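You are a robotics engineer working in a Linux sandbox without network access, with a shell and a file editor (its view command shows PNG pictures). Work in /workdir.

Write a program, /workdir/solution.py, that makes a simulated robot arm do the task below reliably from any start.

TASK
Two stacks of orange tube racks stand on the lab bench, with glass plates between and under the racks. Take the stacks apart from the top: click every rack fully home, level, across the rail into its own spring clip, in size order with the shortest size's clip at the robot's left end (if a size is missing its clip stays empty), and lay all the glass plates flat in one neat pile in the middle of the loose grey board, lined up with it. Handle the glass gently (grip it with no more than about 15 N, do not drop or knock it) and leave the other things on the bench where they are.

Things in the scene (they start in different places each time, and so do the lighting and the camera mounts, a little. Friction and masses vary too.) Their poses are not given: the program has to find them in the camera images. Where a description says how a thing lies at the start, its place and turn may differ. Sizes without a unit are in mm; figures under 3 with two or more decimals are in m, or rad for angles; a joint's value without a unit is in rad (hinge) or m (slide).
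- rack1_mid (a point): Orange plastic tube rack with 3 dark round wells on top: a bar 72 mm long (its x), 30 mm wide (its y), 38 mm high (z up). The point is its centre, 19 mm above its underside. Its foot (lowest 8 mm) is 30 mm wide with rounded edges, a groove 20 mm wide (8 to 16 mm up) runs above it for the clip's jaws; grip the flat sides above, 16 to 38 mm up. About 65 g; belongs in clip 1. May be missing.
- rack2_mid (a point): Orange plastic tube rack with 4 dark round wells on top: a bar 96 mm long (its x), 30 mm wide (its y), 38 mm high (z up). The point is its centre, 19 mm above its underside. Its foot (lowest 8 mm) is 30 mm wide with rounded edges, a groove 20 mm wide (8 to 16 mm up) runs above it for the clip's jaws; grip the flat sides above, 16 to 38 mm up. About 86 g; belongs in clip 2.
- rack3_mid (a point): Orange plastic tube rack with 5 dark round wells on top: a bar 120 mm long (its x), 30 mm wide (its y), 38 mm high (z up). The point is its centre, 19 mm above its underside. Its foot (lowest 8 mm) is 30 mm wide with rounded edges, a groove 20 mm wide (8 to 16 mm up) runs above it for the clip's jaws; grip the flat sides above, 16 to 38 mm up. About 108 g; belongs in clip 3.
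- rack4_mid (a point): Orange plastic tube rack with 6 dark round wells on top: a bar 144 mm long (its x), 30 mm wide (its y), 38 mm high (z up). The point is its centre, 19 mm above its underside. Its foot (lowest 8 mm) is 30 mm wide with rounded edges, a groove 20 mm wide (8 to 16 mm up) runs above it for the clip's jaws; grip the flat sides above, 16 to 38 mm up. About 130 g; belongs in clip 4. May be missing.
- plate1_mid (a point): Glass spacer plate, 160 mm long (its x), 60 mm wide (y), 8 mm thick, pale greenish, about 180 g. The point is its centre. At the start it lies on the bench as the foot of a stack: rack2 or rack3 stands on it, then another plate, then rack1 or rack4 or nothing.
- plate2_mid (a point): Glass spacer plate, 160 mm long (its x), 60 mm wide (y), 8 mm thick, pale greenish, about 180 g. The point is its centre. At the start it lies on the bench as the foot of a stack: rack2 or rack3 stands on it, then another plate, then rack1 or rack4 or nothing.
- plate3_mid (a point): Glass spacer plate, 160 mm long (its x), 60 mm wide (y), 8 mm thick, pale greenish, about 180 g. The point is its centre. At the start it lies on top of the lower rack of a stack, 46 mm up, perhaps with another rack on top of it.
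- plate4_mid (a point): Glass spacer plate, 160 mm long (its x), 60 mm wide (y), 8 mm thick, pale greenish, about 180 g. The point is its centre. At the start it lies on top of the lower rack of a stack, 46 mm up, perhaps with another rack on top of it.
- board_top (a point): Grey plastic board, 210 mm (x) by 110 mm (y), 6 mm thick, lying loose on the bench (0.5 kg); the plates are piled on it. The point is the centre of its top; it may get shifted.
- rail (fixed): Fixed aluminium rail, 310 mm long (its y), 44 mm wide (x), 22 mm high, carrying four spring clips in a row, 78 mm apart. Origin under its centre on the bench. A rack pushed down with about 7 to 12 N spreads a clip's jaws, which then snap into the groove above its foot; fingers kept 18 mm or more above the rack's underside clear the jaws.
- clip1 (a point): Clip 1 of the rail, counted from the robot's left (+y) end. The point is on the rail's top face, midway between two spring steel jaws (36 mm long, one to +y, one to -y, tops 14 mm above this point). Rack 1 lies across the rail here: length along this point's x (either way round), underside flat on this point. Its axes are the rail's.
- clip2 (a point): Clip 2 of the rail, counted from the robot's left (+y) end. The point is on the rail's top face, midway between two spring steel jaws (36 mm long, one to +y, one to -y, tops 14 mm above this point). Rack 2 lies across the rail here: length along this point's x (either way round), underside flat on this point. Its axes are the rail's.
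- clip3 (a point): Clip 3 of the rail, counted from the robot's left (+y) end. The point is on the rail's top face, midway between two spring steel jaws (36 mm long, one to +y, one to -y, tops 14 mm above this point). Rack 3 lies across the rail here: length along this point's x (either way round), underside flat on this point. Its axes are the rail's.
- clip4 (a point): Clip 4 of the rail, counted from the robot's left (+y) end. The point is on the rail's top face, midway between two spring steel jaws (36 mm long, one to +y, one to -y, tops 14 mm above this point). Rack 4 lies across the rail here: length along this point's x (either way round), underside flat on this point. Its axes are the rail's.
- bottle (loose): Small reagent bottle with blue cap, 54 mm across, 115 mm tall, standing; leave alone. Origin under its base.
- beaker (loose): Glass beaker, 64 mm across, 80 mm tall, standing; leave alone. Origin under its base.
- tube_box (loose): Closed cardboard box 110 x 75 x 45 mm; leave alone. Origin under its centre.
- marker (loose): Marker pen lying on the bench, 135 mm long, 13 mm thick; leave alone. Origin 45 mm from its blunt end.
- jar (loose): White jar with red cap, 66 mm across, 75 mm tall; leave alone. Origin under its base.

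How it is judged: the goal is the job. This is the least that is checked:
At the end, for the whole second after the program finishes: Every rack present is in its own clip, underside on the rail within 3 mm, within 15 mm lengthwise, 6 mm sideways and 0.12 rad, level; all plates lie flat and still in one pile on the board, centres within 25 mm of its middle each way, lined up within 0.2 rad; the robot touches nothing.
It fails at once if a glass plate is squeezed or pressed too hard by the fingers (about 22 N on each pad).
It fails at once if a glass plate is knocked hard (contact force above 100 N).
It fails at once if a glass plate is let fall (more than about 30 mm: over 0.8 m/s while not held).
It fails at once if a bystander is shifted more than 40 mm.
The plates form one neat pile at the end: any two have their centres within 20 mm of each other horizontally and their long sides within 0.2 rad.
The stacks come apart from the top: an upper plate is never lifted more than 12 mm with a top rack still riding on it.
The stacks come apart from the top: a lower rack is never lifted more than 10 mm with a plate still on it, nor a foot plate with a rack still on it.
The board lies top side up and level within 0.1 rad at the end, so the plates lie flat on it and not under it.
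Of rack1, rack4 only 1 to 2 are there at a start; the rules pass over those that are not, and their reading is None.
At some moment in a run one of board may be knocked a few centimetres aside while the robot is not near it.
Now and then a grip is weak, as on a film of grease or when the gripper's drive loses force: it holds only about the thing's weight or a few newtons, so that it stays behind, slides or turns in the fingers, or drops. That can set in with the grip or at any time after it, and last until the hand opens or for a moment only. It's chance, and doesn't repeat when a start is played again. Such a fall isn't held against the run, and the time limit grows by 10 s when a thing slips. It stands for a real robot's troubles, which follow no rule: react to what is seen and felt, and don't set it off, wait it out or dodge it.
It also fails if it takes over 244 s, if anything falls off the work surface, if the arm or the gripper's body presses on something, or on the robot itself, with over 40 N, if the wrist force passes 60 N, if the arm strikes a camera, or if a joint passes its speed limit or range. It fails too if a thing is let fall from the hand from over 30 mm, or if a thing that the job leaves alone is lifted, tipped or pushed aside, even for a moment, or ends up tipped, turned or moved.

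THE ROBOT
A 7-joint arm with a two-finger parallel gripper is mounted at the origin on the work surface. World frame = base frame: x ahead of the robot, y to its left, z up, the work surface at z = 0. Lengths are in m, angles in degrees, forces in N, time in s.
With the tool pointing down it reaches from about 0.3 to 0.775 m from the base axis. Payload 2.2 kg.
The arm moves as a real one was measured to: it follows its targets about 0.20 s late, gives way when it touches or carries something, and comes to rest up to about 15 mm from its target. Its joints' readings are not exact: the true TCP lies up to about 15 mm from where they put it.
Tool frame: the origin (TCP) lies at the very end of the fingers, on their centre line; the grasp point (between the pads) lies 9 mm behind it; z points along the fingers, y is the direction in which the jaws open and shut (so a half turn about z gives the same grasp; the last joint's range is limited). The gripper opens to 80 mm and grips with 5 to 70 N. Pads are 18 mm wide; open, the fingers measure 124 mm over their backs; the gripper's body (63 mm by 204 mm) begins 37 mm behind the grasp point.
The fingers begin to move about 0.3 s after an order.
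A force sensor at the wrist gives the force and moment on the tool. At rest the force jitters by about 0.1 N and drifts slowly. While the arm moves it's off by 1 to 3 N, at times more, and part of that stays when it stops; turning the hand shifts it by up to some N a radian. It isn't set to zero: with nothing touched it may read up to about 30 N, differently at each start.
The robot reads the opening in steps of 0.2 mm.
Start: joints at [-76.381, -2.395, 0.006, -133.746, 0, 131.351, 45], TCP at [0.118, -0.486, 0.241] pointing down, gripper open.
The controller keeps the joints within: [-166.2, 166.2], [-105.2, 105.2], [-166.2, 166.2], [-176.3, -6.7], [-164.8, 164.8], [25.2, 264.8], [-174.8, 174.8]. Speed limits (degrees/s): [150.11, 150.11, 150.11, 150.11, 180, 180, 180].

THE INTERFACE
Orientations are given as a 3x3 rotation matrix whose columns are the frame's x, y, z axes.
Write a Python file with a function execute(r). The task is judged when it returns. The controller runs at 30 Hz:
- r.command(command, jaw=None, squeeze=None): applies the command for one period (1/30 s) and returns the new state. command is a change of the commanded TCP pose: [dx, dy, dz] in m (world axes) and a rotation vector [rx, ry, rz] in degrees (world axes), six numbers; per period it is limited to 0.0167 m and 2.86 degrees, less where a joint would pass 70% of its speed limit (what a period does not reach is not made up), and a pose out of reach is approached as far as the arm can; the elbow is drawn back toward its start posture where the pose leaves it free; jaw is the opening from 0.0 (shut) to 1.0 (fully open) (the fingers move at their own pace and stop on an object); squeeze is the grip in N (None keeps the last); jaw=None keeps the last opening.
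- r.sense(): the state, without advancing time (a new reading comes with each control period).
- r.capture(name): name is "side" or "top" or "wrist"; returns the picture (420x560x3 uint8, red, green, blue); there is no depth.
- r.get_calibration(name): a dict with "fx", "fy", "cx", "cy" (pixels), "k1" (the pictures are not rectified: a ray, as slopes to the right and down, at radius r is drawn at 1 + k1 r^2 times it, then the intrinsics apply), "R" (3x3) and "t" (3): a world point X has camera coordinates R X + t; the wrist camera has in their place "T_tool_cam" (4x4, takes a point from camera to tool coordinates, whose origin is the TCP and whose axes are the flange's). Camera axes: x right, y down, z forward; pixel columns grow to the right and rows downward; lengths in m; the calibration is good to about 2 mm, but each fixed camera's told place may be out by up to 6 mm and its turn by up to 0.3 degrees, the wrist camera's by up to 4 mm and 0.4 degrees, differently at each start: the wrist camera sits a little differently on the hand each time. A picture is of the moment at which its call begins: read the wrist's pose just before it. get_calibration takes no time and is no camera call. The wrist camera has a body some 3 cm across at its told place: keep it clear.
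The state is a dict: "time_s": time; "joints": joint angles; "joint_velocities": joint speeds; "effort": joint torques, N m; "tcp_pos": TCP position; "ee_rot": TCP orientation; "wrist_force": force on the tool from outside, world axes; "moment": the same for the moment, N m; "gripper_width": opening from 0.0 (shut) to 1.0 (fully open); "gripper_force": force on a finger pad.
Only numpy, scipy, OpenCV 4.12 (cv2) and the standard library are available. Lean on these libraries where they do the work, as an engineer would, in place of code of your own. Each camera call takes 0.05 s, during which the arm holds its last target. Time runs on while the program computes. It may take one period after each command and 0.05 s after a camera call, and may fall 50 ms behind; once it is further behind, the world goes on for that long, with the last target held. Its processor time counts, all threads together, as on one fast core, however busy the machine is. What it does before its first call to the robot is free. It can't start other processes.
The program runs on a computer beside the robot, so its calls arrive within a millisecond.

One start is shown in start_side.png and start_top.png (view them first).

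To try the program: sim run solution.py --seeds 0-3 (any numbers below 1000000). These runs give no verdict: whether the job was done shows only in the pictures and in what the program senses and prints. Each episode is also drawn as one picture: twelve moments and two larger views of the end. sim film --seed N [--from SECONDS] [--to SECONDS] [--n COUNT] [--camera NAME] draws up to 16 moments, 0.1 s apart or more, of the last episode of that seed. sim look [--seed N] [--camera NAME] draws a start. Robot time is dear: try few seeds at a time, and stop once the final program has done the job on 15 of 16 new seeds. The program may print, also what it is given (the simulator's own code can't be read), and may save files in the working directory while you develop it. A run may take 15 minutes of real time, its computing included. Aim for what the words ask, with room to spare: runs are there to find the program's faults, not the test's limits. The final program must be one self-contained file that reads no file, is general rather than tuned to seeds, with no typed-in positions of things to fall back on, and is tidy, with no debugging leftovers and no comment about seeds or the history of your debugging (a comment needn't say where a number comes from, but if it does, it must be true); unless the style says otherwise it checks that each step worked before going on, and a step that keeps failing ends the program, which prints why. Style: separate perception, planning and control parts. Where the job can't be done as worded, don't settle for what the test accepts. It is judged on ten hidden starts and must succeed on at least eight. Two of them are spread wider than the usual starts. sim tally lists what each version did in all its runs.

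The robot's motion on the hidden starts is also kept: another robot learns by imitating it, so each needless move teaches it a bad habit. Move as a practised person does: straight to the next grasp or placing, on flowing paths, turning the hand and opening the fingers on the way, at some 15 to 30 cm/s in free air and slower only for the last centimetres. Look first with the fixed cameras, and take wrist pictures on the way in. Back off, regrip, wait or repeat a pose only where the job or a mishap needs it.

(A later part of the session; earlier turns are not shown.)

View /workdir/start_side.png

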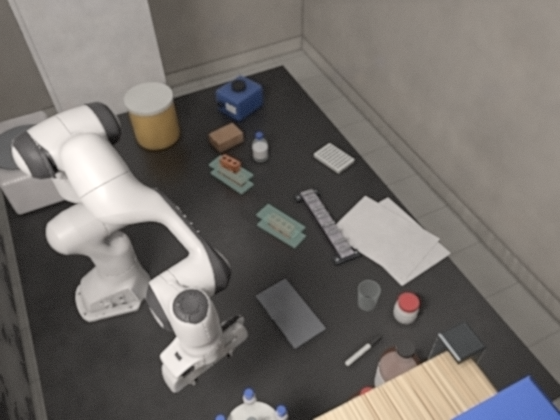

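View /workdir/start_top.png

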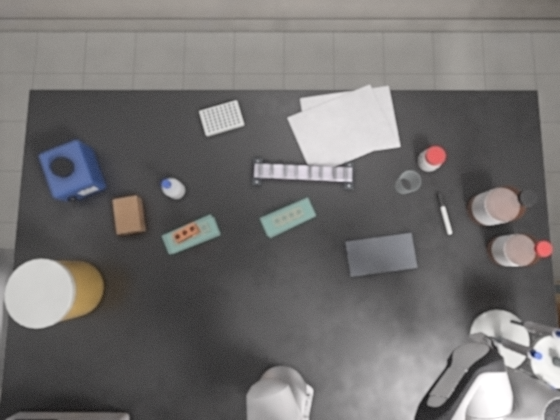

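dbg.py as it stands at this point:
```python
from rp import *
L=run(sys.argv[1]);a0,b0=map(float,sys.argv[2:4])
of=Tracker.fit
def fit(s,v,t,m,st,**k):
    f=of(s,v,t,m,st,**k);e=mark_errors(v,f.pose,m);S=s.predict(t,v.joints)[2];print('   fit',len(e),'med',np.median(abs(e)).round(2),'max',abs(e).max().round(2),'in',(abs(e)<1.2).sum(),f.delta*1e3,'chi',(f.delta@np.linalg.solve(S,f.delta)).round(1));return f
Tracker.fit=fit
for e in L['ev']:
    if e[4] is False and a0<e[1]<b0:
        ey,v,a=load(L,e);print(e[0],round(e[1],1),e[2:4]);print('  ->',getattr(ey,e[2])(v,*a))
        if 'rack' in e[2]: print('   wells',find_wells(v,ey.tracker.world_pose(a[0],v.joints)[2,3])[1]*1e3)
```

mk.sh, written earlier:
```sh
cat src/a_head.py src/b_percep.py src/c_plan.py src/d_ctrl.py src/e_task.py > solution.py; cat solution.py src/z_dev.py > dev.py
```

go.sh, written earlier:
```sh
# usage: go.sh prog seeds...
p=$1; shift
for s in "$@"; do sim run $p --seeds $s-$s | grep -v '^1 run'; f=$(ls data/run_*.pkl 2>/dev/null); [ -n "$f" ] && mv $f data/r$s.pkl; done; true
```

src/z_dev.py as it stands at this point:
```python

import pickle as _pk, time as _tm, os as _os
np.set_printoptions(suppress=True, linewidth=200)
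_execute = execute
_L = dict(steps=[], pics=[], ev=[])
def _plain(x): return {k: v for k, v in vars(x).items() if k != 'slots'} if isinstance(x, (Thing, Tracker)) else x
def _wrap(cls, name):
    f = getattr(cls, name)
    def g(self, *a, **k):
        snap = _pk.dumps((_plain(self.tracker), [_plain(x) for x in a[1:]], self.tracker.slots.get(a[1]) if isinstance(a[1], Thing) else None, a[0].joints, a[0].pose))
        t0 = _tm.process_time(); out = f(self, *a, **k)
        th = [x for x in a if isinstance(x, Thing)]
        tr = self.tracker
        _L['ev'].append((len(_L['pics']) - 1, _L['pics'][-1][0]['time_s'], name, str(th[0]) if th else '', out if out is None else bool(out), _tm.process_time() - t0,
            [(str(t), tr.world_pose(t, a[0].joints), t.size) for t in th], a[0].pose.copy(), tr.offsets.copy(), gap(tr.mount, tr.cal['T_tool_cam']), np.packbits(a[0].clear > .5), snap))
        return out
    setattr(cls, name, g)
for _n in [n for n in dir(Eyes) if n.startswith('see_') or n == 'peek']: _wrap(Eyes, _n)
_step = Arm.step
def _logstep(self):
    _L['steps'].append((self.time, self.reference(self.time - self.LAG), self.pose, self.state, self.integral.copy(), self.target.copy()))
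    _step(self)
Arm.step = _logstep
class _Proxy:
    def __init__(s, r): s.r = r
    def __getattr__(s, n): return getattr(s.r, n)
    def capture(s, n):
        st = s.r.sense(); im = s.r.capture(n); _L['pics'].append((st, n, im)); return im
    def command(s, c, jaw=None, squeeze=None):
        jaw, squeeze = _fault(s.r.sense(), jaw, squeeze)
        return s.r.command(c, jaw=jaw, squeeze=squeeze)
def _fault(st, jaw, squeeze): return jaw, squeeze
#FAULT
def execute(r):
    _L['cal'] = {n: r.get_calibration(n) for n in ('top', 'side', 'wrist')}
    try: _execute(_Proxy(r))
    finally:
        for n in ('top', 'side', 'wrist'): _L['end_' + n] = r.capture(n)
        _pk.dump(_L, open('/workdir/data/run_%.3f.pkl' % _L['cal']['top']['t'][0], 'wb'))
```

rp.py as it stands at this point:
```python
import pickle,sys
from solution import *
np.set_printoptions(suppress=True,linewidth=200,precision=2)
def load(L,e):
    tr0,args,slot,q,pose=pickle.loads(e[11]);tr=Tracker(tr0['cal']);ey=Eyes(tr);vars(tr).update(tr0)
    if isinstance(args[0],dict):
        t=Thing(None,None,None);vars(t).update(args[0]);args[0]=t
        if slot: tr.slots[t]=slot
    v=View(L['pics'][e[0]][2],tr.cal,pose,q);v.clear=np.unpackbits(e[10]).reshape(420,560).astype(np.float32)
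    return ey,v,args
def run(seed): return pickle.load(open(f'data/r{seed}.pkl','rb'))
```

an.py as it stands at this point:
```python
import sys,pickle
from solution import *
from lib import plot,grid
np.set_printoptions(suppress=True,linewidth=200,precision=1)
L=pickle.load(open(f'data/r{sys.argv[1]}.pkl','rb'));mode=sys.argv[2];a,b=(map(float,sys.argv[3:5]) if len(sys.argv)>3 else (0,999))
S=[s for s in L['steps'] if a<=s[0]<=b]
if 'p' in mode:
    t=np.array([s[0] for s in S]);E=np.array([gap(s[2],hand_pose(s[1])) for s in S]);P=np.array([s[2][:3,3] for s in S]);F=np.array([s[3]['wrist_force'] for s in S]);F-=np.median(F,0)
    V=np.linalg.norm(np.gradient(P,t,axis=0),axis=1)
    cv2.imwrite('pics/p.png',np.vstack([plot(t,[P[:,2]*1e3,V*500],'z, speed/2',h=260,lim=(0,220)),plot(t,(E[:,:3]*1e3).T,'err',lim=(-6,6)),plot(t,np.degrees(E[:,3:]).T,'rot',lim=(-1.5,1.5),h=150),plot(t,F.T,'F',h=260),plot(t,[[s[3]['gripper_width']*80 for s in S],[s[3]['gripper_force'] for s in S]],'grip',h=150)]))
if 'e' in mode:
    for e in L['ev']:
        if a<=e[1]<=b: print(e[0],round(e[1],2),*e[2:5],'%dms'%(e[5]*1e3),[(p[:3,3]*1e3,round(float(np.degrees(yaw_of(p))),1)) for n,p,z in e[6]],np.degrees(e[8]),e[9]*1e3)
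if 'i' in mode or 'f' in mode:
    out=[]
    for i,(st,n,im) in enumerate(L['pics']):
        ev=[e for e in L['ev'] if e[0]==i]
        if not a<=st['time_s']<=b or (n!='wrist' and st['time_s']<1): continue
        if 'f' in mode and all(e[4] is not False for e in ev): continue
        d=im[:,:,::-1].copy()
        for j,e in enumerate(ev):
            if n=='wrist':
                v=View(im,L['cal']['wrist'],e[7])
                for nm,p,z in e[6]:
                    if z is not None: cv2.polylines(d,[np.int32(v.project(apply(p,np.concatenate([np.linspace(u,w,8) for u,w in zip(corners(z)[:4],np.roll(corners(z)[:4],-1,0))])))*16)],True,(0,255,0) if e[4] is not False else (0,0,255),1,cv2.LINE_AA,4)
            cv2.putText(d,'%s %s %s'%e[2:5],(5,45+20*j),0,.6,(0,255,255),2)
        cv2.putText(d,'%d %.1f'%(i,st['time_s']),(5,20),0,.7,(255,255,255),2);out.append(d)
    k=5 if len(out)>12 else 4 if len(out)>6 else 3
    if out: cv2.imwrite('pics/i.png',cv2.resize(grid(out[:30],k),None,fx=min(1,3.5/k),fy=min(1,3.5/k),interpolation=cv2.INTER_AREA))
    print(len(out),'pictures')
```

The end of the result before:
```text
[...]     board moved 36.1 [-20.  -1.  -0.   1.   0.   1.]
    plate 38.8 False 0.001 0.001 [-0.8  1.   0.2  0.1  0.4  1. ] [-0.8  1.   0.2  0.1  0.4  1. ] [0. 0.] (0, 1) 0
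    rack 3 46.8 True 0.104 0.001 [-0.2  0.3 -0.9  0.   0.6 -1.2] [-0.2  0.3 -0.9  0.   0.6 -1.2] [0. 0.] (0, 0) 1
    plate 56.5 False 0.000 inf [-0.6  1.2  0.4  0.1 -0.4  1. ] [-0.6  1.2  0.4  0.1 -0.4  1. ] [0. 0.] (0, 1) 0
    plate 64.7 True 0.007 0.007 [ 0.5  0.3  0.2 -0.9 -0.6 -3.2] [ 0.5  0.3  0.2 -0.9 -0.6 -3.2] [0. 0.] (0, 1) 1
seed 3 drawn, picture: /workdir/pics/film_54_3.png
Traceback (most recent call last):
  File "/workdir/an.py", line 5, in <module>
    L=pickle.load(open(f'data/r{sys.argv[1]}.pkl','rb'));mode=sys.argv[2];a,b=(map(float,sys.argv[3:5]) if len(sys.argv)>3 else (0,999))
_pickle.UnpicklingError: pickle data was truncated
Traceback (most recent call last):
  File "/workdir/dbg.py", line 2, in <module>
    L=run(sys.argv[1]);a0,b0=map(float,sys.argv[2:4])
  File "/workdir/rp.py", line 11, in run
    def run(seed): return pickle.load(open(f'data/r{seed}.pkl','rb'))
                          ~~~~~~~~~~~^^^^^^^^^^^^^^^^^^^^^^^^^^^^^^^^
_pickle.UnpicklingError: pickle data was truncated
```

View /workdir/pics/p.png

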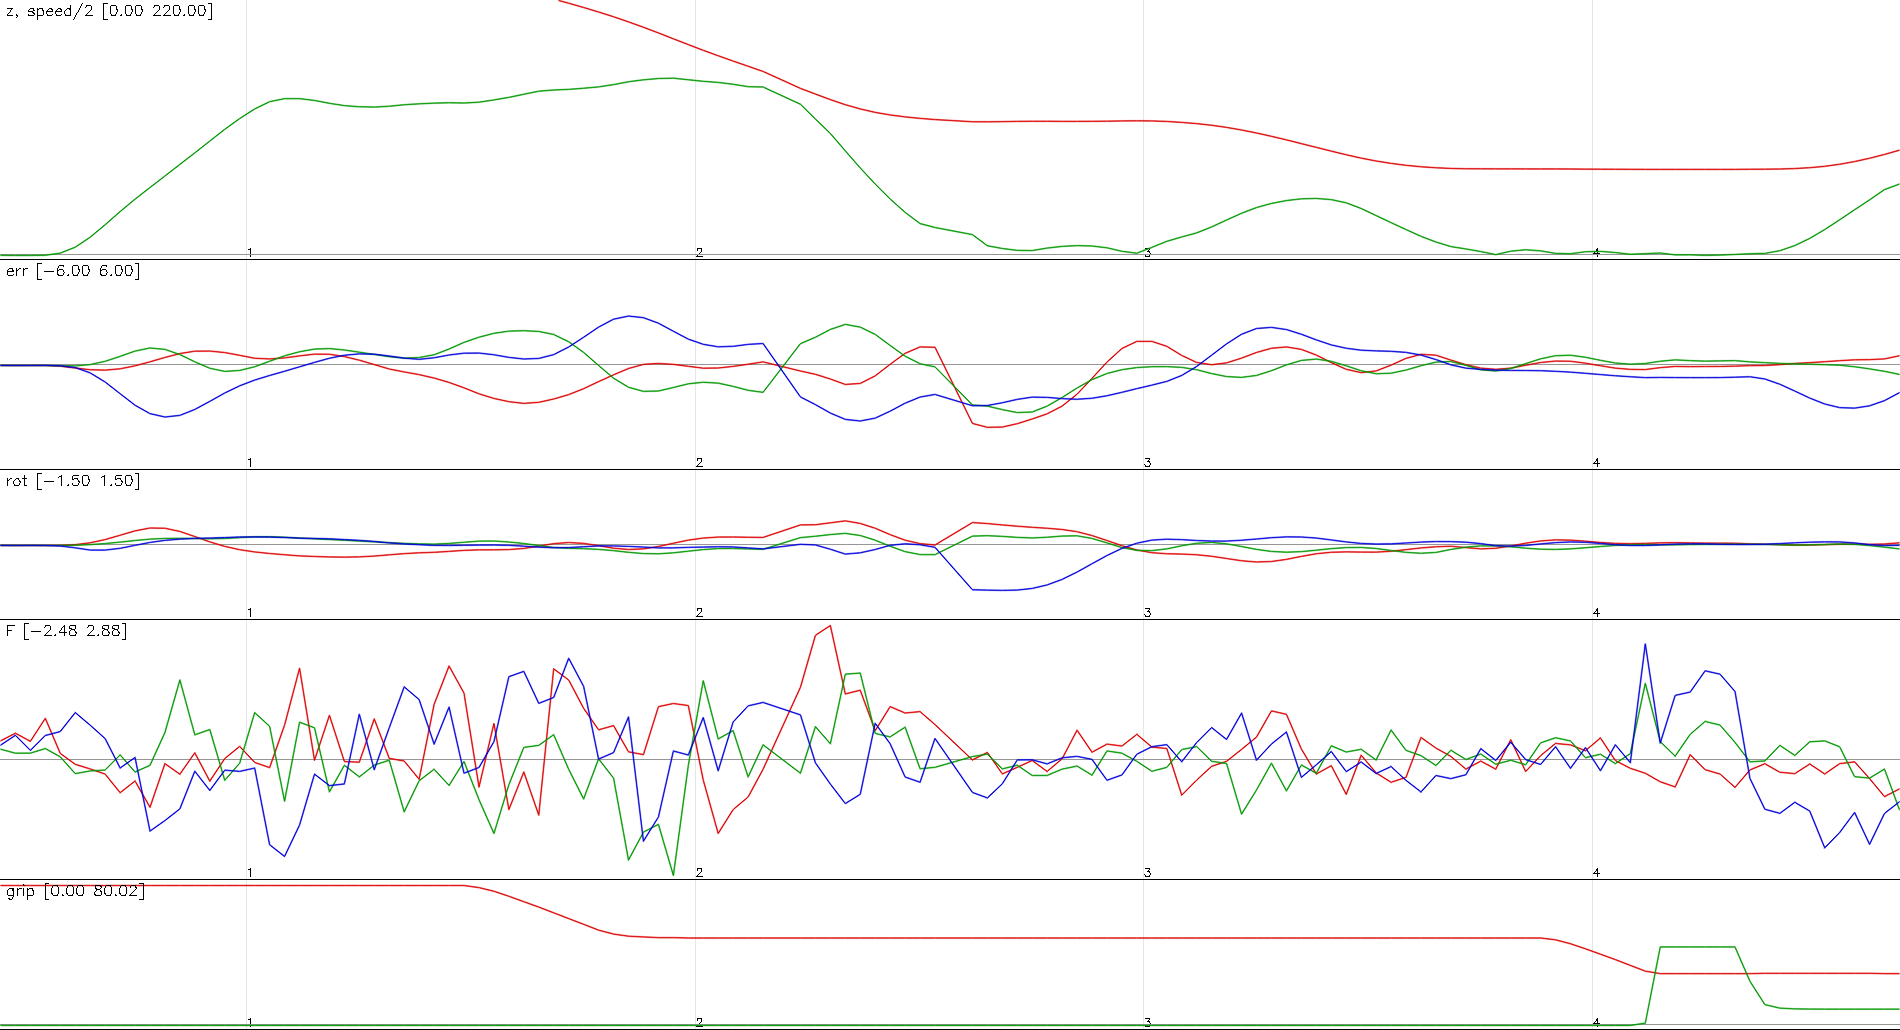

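```bash
cd /workdir; ls -la data/r3.pkl; python3 - <<'E'
p='src/z_dev.py';s=open(p).read()
s=s.replace("        _pk.dump(_L,","""        _L['pics'] = [(a, b, cv2.imencode('.png', c)[1]) for a, b, c in _L['pics']]
        _pk.dump(_L,""")
open(p,'w').write(s)
p='rp.py';s=open(p).read()
s=s.replace("def run(seed): return pickle.load(open(f'data/r{seed}.pkl','rb'))","def run(seed):\n    L=pickle.load(open(f'data/r{seed}.pkl','rb'));L['pics']=[(a,b,cv2.imdecode(c,1)) for a,b,c in L['pics']];return L")
open(p,'w').write(s)
p='an.py';s=open(p).read()
s=s.replace("L=pickle.load(open(f'data/r{sys.argv[1]}.pkl','rb'))","import rp;L=rp.run(sys.argv[1])")
open(p,'w').write(s)
E
sh mk.sh; sh go.sh dev.py 0; python3 an.py 0 pf 0 25; python3 dbg.py 0 0 25
```

View /workdir/pics/film_54_3.png

View /workdir/pics/p.png

```text
-rw-r--r-- 1 agent agent 67108864 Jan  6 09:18 data/r3.pkl
seed 0: ran (80.36 s, 1.57 s of it while the program computed)
  peaks (forces smoothed over 0.04 s; joint_speed as a share of its limit): {'wrist_N': 15.99, 'joint_speed': 0.46}
  printed:
    rack 1 10.4 False 0.001 inf [-1.5 -0.3 -3.  -0.7  5.1  0.2] [-1.5 -0.3 -3.  -0.7  5.1  0.2] [0. 0.] (0, 0) 1
    rack 4 18.3 True 0.006 0.006 [ 0.4 -0.2  0.2 -0.7 -1.8  0. ] [ 0.4 -0.2  0.2 -0.7 -1.8  0. ] [0. 0.] (0, 0) 1
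    22.5 plate slipped out of the fingers
    26.4 plate slipped out of the fingers
    plate 35.0 False 0.001 0.106 [-0.1  0.7  1.4  1.7  0.3 -0.3] [-0.1  0.7  1.4  1.7  0.3 -0.3] [0. 0.] (1, 0) 1
    plate 41.4 False 0.007 0.007 [-0.2 -0.2  1.4 -1.9 -0.7 -0.7] [-0.2 -0.2  1.4 -1.9 -0.7 -0.7] [0. 0.] (0, 0) 0
    rack 3 50.6 True inf 0.000 [-0.7  0.  -0.2 -0.8  0.7  0.3] [-0.7  0.  -0.2 -0.8  0.7  0.3] [0. 0.] (0, 0) 1
    rack 2 59.5 False 0.001 inf [-0.4  0.1 -0.8 -0.2  0.4  1.7] [-0.4  0.1 -0.8 -0.2  0.4  1.7] [0. 0.] (0, 0) 1
    board moved 64.9 [  3. -11.  -0.   1.   1.  -0.]
    plate 66.6 False 0.006 0.006 [ 0.3  0.1  0.   1.3 -0.3  1.6] [ 0.3  0.1  0.   1.3 -0.3  1.6] [0. 0.] (1, 0) 1
    plate 77.1 False 0.001 inf [ 0.2 -0.9  0.9  1.2  1.1 -0.1] [ 0.2 -0.9  0.9  1.2  1.1 -0.1] [-0.01  0.  ] (0, 1) 12
seed 0 drawn, picture: /workdir/pics/film_55_0.png
13 pictures
7 6.2 ('see_rack_close', 'rack 1')
   fit 4 med 5.05 max 11.25 in 2 [-0.  0.  0.  0. -0.  0.] chi 0.0
  -> False
   wells [16.79 17.17]
8 6.4 ('see_rack_close', 'rack 1')
   fit 4 med 4.8 max 11.4 in 2 [-0.  0.  0.  0. -0.  0.] chi 0.0
  -> False
   wells [16.85 17.  ]
9 6.6 ('see_rack_close', 'rack 1')
   fit 4 med 4.75 max 11.49 in 2 [-0.  0.  0.  0. -0. -0.] chi 0.0
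  -> False
   wells [16.86 16.85]
10 6.8 ('see_rack_close', 'rack 1')
   fit 4 med 4.91 max 11.91 in 2 [-0.  0.  0.  0. -0. -0.] chi 0.0
  -> False
   wells [16.76 16.84]
11 7.1 ('see_rack_close', 'rack 1')
   fit 4 med 5.05 max 12.22 in 2 [-0.  0.  0.  0. -0. -0.] chi 0.0
  -> False
   wells [16.74 16.82]
12 7.3 ('see_rack_close', 'rack 1')
   fit 4 med 5.11 max 12.38 in 2 [-0. -0.  0.  0. -0. -0.] chi 0.0
  -> False
   wells [16.74 16.83]
13 7.5 ('see_rack_close', 'rack 1')
   fit 4 med 5.17 max 12.52 in 2 [-0. -0.  0.  0. -0. -0.] chi 0.0
  -> False
   wells [16.76 16.84]
14 7.7 ('see_rack_close', 'rack 1')
   fit 4 med 5.21 max 12.63 in 2 [-0. -0.  0.  0. -0. -0.] chi 0.0
  -> False
   wells [16.75 16.84]
15 7.9 ('see_rack_close', 'rack 1')
   fit 4 med 5.24 max 12.71 in 2 [-0. -0.  0.  0. -0. -0.] chi 0.0
  -> False
   wells [16.76 16.83]
16 8.1 ('see_rack_close', 'rack 1')
   fit 4 med 5.24 max 12.76 in 2 [-0. -0.  0.  0. -0. -0.] chi 0.0
  -> False
   wells [16.76 16.85]
17 8.4 ('see_rack_close', 'rack 1')
   fit 4 med 5.26 max 12.8 in 2 [ 0.  0.  0. -0. -0. -0.] chi 0.0
  -> False
   wells [16.78 16.85]
18 10.4 ('see_rack_close', 'rack 1')
   fit 4 med 5.15 max 9.96 in 2 [-0.  0.  0. -0. -0.  0.] chi 0.0
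  -> False
   wells [17.08 16.88]
29 20.3 ('see_flat', 'plate')
   fit 110 med 1.24 max 2.02 in 45 [ 0.  0. -0. -0. -0. -0.] chi 0.0
   fit 110 med 1.24 max 2.02 in 45 [ 0.  0. -0. -0. -0. -0.] chi 0.0
   fit 110 med 1.24 max 2.02 in 45 [ 0.  0. -0. -0. -0. -0.] chi 0.0
   fit 110 med 1.24 max 2.02 in 45 [ 0.  0.  0. -0. -0. -0.] chi 0.0
   fit 110 med 1.24 max 2.02 in 45 [ 0.  0.  0. -0. -0. -0.] chi 0.0
   fit 110 med 1.24 max 2.02 in 45 [ 0.  0.  0. -0. -0. -0.] chi 0.0
  -> False
```

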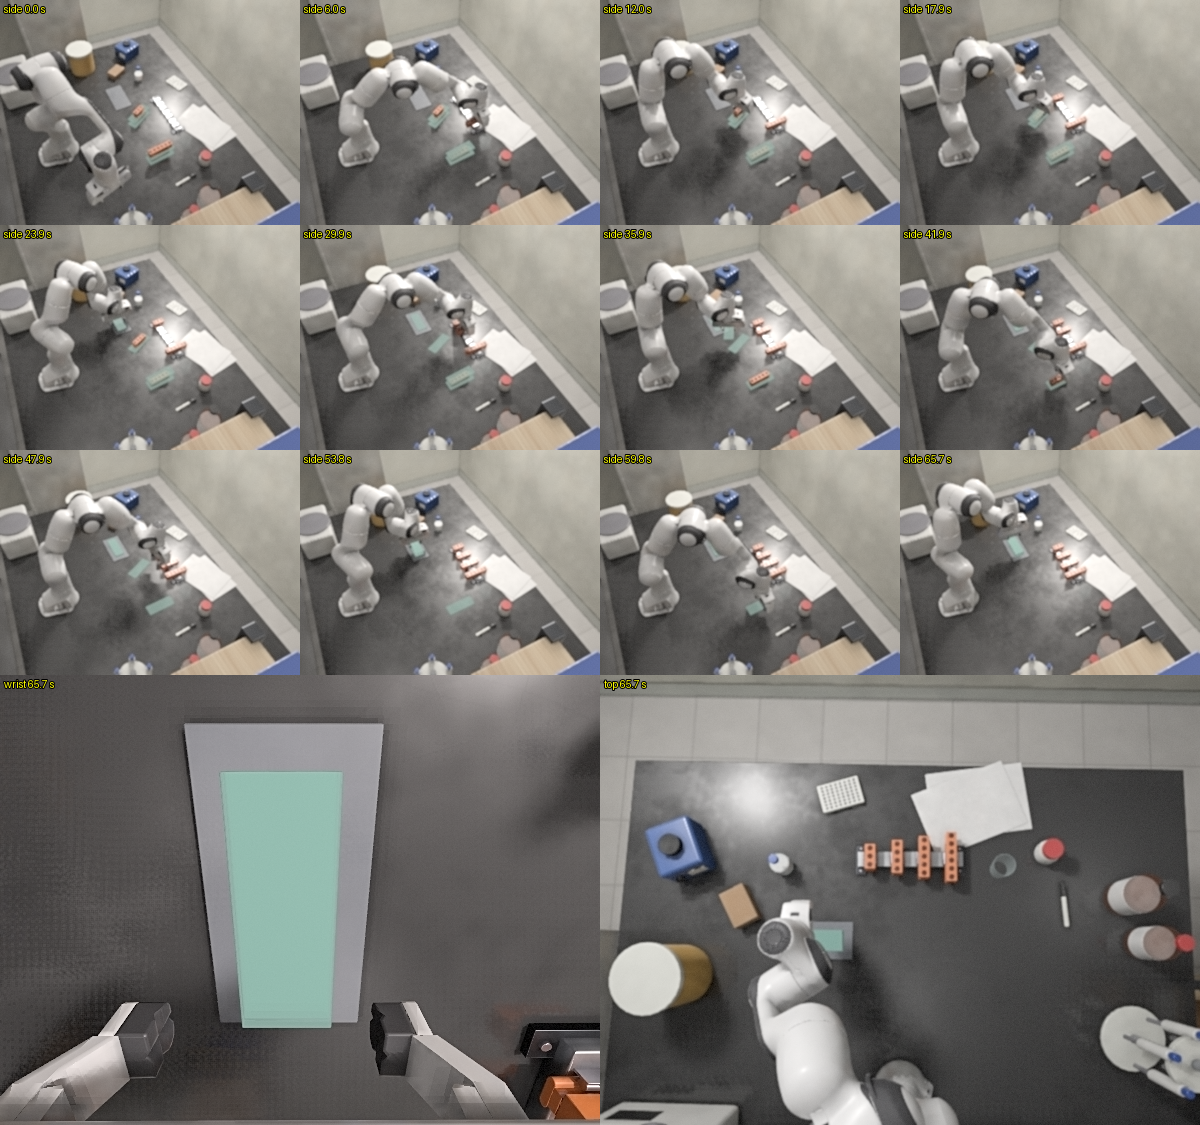

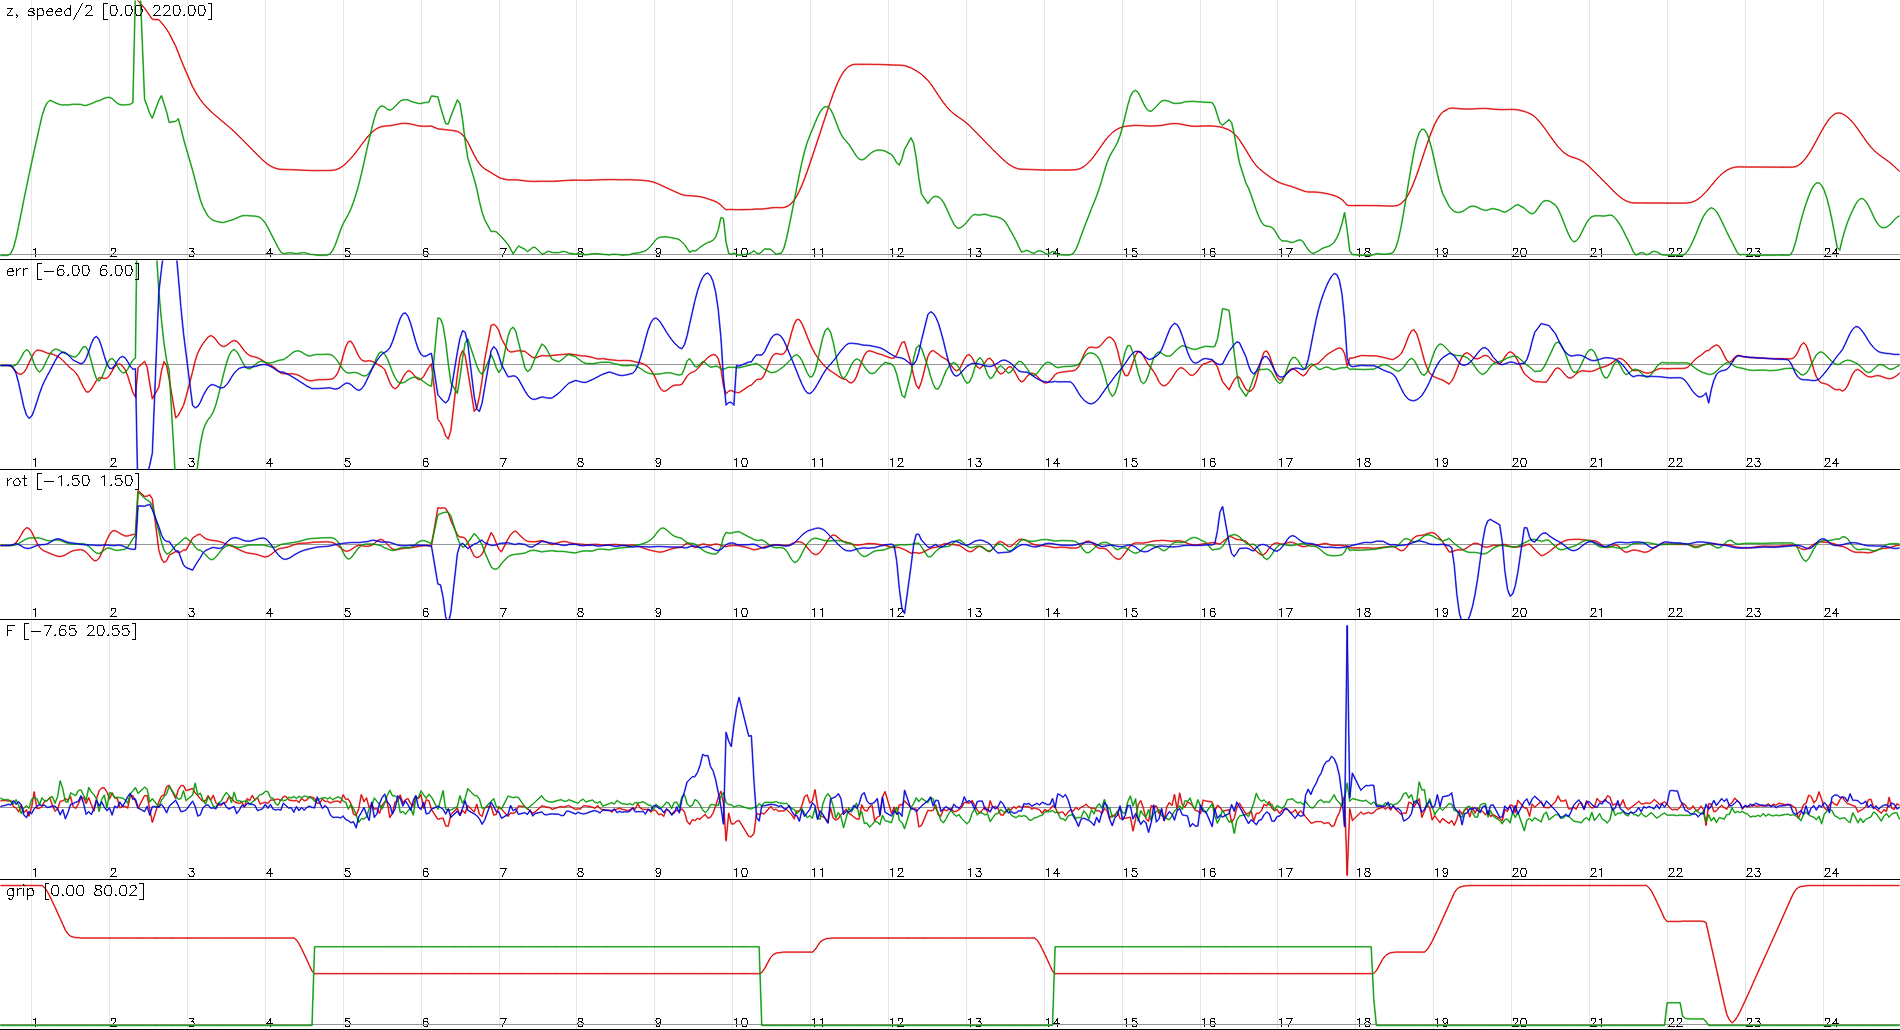

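```bash
cd /workdir; python3 an.py 0 e 0 8 | cut -c1-220; python3 - <<'E'
from rp import *
L=run(0)
for s in L['steps']:
    if 21.8<s[0]<22.6 or 25.6<s[0]<26.5: print(round(s[0],2),round(s[2][2,3]*1e3,1),round(s[3]['gripper_width']*80,1),round(s[3]['gripper_force'],1),end=' | ')
E
```

```text
2 0.39 see_fingers  True 47ms [] [0. 0. 0. 0. 0. 0. 0.] [ 2.34 -0.6   2.67 -1.47  2.59  1.35]
3 2.36 see_rail rail True 16ms [(array([652.06,   6.62,  22.  ]), -6.1)] [ 0.64  0.51  0.63 -0.49  0.19 -0.34  0.23] [ 2.33 -0.7   2.7  -3.01  2.1   2.24]
4 2.58 see_rack rack 1 True 3ms [(array([ 570.38, -209.48,   91.82]), -75.9)] [ 0.53 -0.18  0.74 -0.3  -0.1  -0.9   0.3 ] [ 2.48 -1.1   2.7  -7.25  0.54  2.18]
5 2.79 see_rack rack 1 True 8ms [(array([ 570.87, -214.28,   91.75]), -76.0)] [ 0.47 -0.08  0.24  0.09 -0.04 -1.16 -0.06] [ 2.44 -1.2   2.61 -6.69  1.47  0.6 ]
6 3.01 see_rack rack 1 True 4ms [(array([ 571.21, -216.78,   91.63]), -76.4)] [ 0.39  0.24 -0.03  0.39  0.32 -1.2  -0.42] [ 2.55 -1.16  2.75 -5.3  -0.49 -0.9 ]
7 6.16 see_rail rail True 11ms [(array([663.67,   9.62,  22.05]), -7.0)] [ 0.33  0.3   0.22  0.13  1.41 -1.42 -0.2 ] [ 2.21 -0.48  2.79  0.16 -0.15  0.74]
7 6.16 see_rack_close rack 1 False 3ms [(array([636.37,  19.32, 128.41]), -28.2)] [ 0.33  0.3   0.22  0.13  1.41 -1.42 -0.2 ] [ 2.21 -0.48  2.79  0.16 -0.15  0.74]
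8 6.41 see_rail rail True 11ms [(array([663.65,   9.81,  22.05]), -6.9)] [ 0.23  0.29  0.28  0.06  1.46 -1.33 -0.3 ] [ 2.09 -0.37  2.74  1.24  0.55  0.42]
8 6.41 see_rack_close rack 1 False 3ms [(array([655.91,  78.79, 126.76]), -15.1)] [ 0.23  0.29  0.28  0.06  1.46 -1.33 -0.3 ] [ 2.09 -0.37  2.74  1.24  0.55  0.42]
9 6.62 see_rail rail True 12ms [(array([663.79,  10.17,  22.05]), -6.9)] [ 0.2   0.27  0.3  -0.    1.56 -1.23 -0.4 ] [ 1.98 -0.37  2.65  1.45  1.65 -0.  ]
9 6.62 see_rack_close rack 1 False 4ms [(array([674.4 , 121.26, 112.14]), -8.2)] [ 0.2   0.27  0.3  -0.    1.56 -1.23 -0.4 ] [ 1.98 -0.37  2.65  1.45  1.65 -0.  ]
10 6.84 see_rail rail True 12ms [(array([664.22,  10.92,  22.05]), -6.8)] [ 0.1   0.32  0.42  0.05  1.66 -1.23 -0.5 ] [ 1.75 -0.38  2.49  1.37  3.42 -0.42]
10 6.84 see_rack_close rack 1 False 3ms [(array([679.32, 126.34,  91.64]), -6.9)] [ 0.1   0.32  0.42  0.05  1.66 -1.23 -0.5 ] [ 1.75 -0.38  2.49  1.37  3.42 -0.42]
11 7.06 see_rail rail True 7ms [(array([664.62,  11.44,  22.04]), -6.7)] [ 0.07  0.36  0.47  0.09  1.74 -1.2  -0.57] [ 1.57 -0.43  2.37  0.94  4.81 -0.77]
11 7.06 see_rack_close rack 1 False 3ms [(array([679.04, 127.08,  83.81]), -6.8)] [ 0.07  0.36  0.47  0.09  1.74 -1.2  -0.57] [ 1.57 -0.43  2.37  0.94  4.81 -0.77]
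12 7.28 see_rail rail True 9ms [(array([664.82,  11.77,  22.04]), -6.6)] [ 0.04  0.37  0.51  0.09  1.81 -1.16 -0.63] [ 1.46 -0.46  2.29  0.68  5.73 -1.02]
12 7.28 see_rack_close rack 1 False 3ms [(array([678.85, 127.81,  83.02]), -6.7)] [ 0.04  0.37  0.51  0.09  1.81 -1.16 -0.63] [ 1.46 -0.46  2.29  0.68  5.73 -1.02]
13 7.49 see_rail rail True 11ms [(array([664.91,  11.96,  22.04]), -6.6)] [ 0.03  0.36  0.52  0.07  1.85 -1.12 -0.67] [ 1.38 -0.48  2.25  0.48  6.34 -1.2 ]
13 7.49 see_rack_close rack 1 False 4ms [(array([678.65, 128.56,  82.16]), -6.6)] [ 0.03  0.36  0.52  0.07  1.85 -1.12 -0.67] [ 1.38 -0.48  2.25  0.48  6.34 -1.2 ]
14 7.71 see_rail rail True 7ms [(array([664.96,  12.14,  22.04]), -6.5)] [ 0.02  0.35  0.53  0.04  1.9  -1.08 -0.7 ] [ 1.31 -0.51  2.21  0.28  6.83 -1.36]
14 7.71 see_rack_close rack 1 False 4ms [(array([678.85, 128.21,  82.27]), -6.6)] [ 0.02  0.35  0.53  0.04  1.9  -1.08 -0.7 ] [ 1.31 -0.51  2.21  0.28  6.83 -1.36]
15 7.92 see_rail rail True 11ms [(array([664.93,  12.24,  22.05]), -6.5)] [ 0.02  0.32  0.53 -0.    1.93 -1.04 -0.73] [ 1.28 -0.53  2.2   0.17  7.11 -1.49]
15 7.92 see_rack_close rack 1 False 4ms [(array([678.87, 128.83,  83.18]), -6.5)] [ 0.02  0.32  0.53 -0.    1.93 -1.04 -0.73] [ 1.28 -0.53  2.2   0.17  7.11 -1.49]
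21.82 46.2 73.9 0.0 | 21.86 46.2 70.8 0.0 | 21.89 46.2 67.7 0.0 | 21.93 46.2 64.4 0.0 | 21.96 46.1 61.1 0.0 | 21.99 46.1 59.5 13.0 | 22.02 46.1 59.5 13.0 | 22.06 46.1 59.5 13.0 | 22.09 46.1 59.5 13.0 | 22.12 46.1 59.5 13.0 | 22.16 46.1 59.5 13.0 | 22.19 46.1 59.7 5.2 | 22.23 46.1 59.7 4.0 | 22.26 46.3 59.7 3.8 | 22.29 46.6 59.7 3.8 | 22.32 47.3 59.7 3.7 | 22.36 48.3 59.7 3.7 | 22.39 49.7 59.7 3.7 | 22.43 51.5 59.7 3.7 | 22.46 53.6 59.5 3.7 | 22.49 56.1 58.8 2.2 | 22.52 58.7 52.0 0.0 | 22.56 61.5 45.5 0.0 | 22.59 64.3 38.9 0.0 | 25.61 46.2 80.0 0.0 | 25.64 46.2 80.0 0.0 | 25.68 46.2 78.8 0.0 | 25.71 46.2 76.7 0.0 | 25.74 46.2 73.9 0.0 | 25.77 46.2 70.8 0.0 | 25.81 46.2 67.7 0.0 | 25.84 46.2 64.4 0.0 | 25.88 46.2 61.1 0.0 | 25.91 46.2 59.5 13.0 | 25.94 46.2 59.5 13.0 | 25.98 46.2 59.5 13.0 | 26.01 46.2 59.5 13.0 | 26.04 46.2 59.5 13.0 | 26.07 46.2 59.5 13.0 | 26.11 46.2 59.5 13.0 | 26.14 46.2 59.5 13.0 | 26.18 46.3 59.5 13.0 | 26.21 46.4 59.5 13.0 | 26.24 46.8 59.5 13.0 | 26.27 47.5 59.5 13.0 | 26.31 48.6 59.5 13.0 | 26.34 50.2 59.5 13.0 | 26.38 52.3 59.5 13.0 | 26.41 54.7 59.2 13.0 | 26.44 57.5 54.7 0.0 | 26.48 60.6 48.1 0.0 |
```

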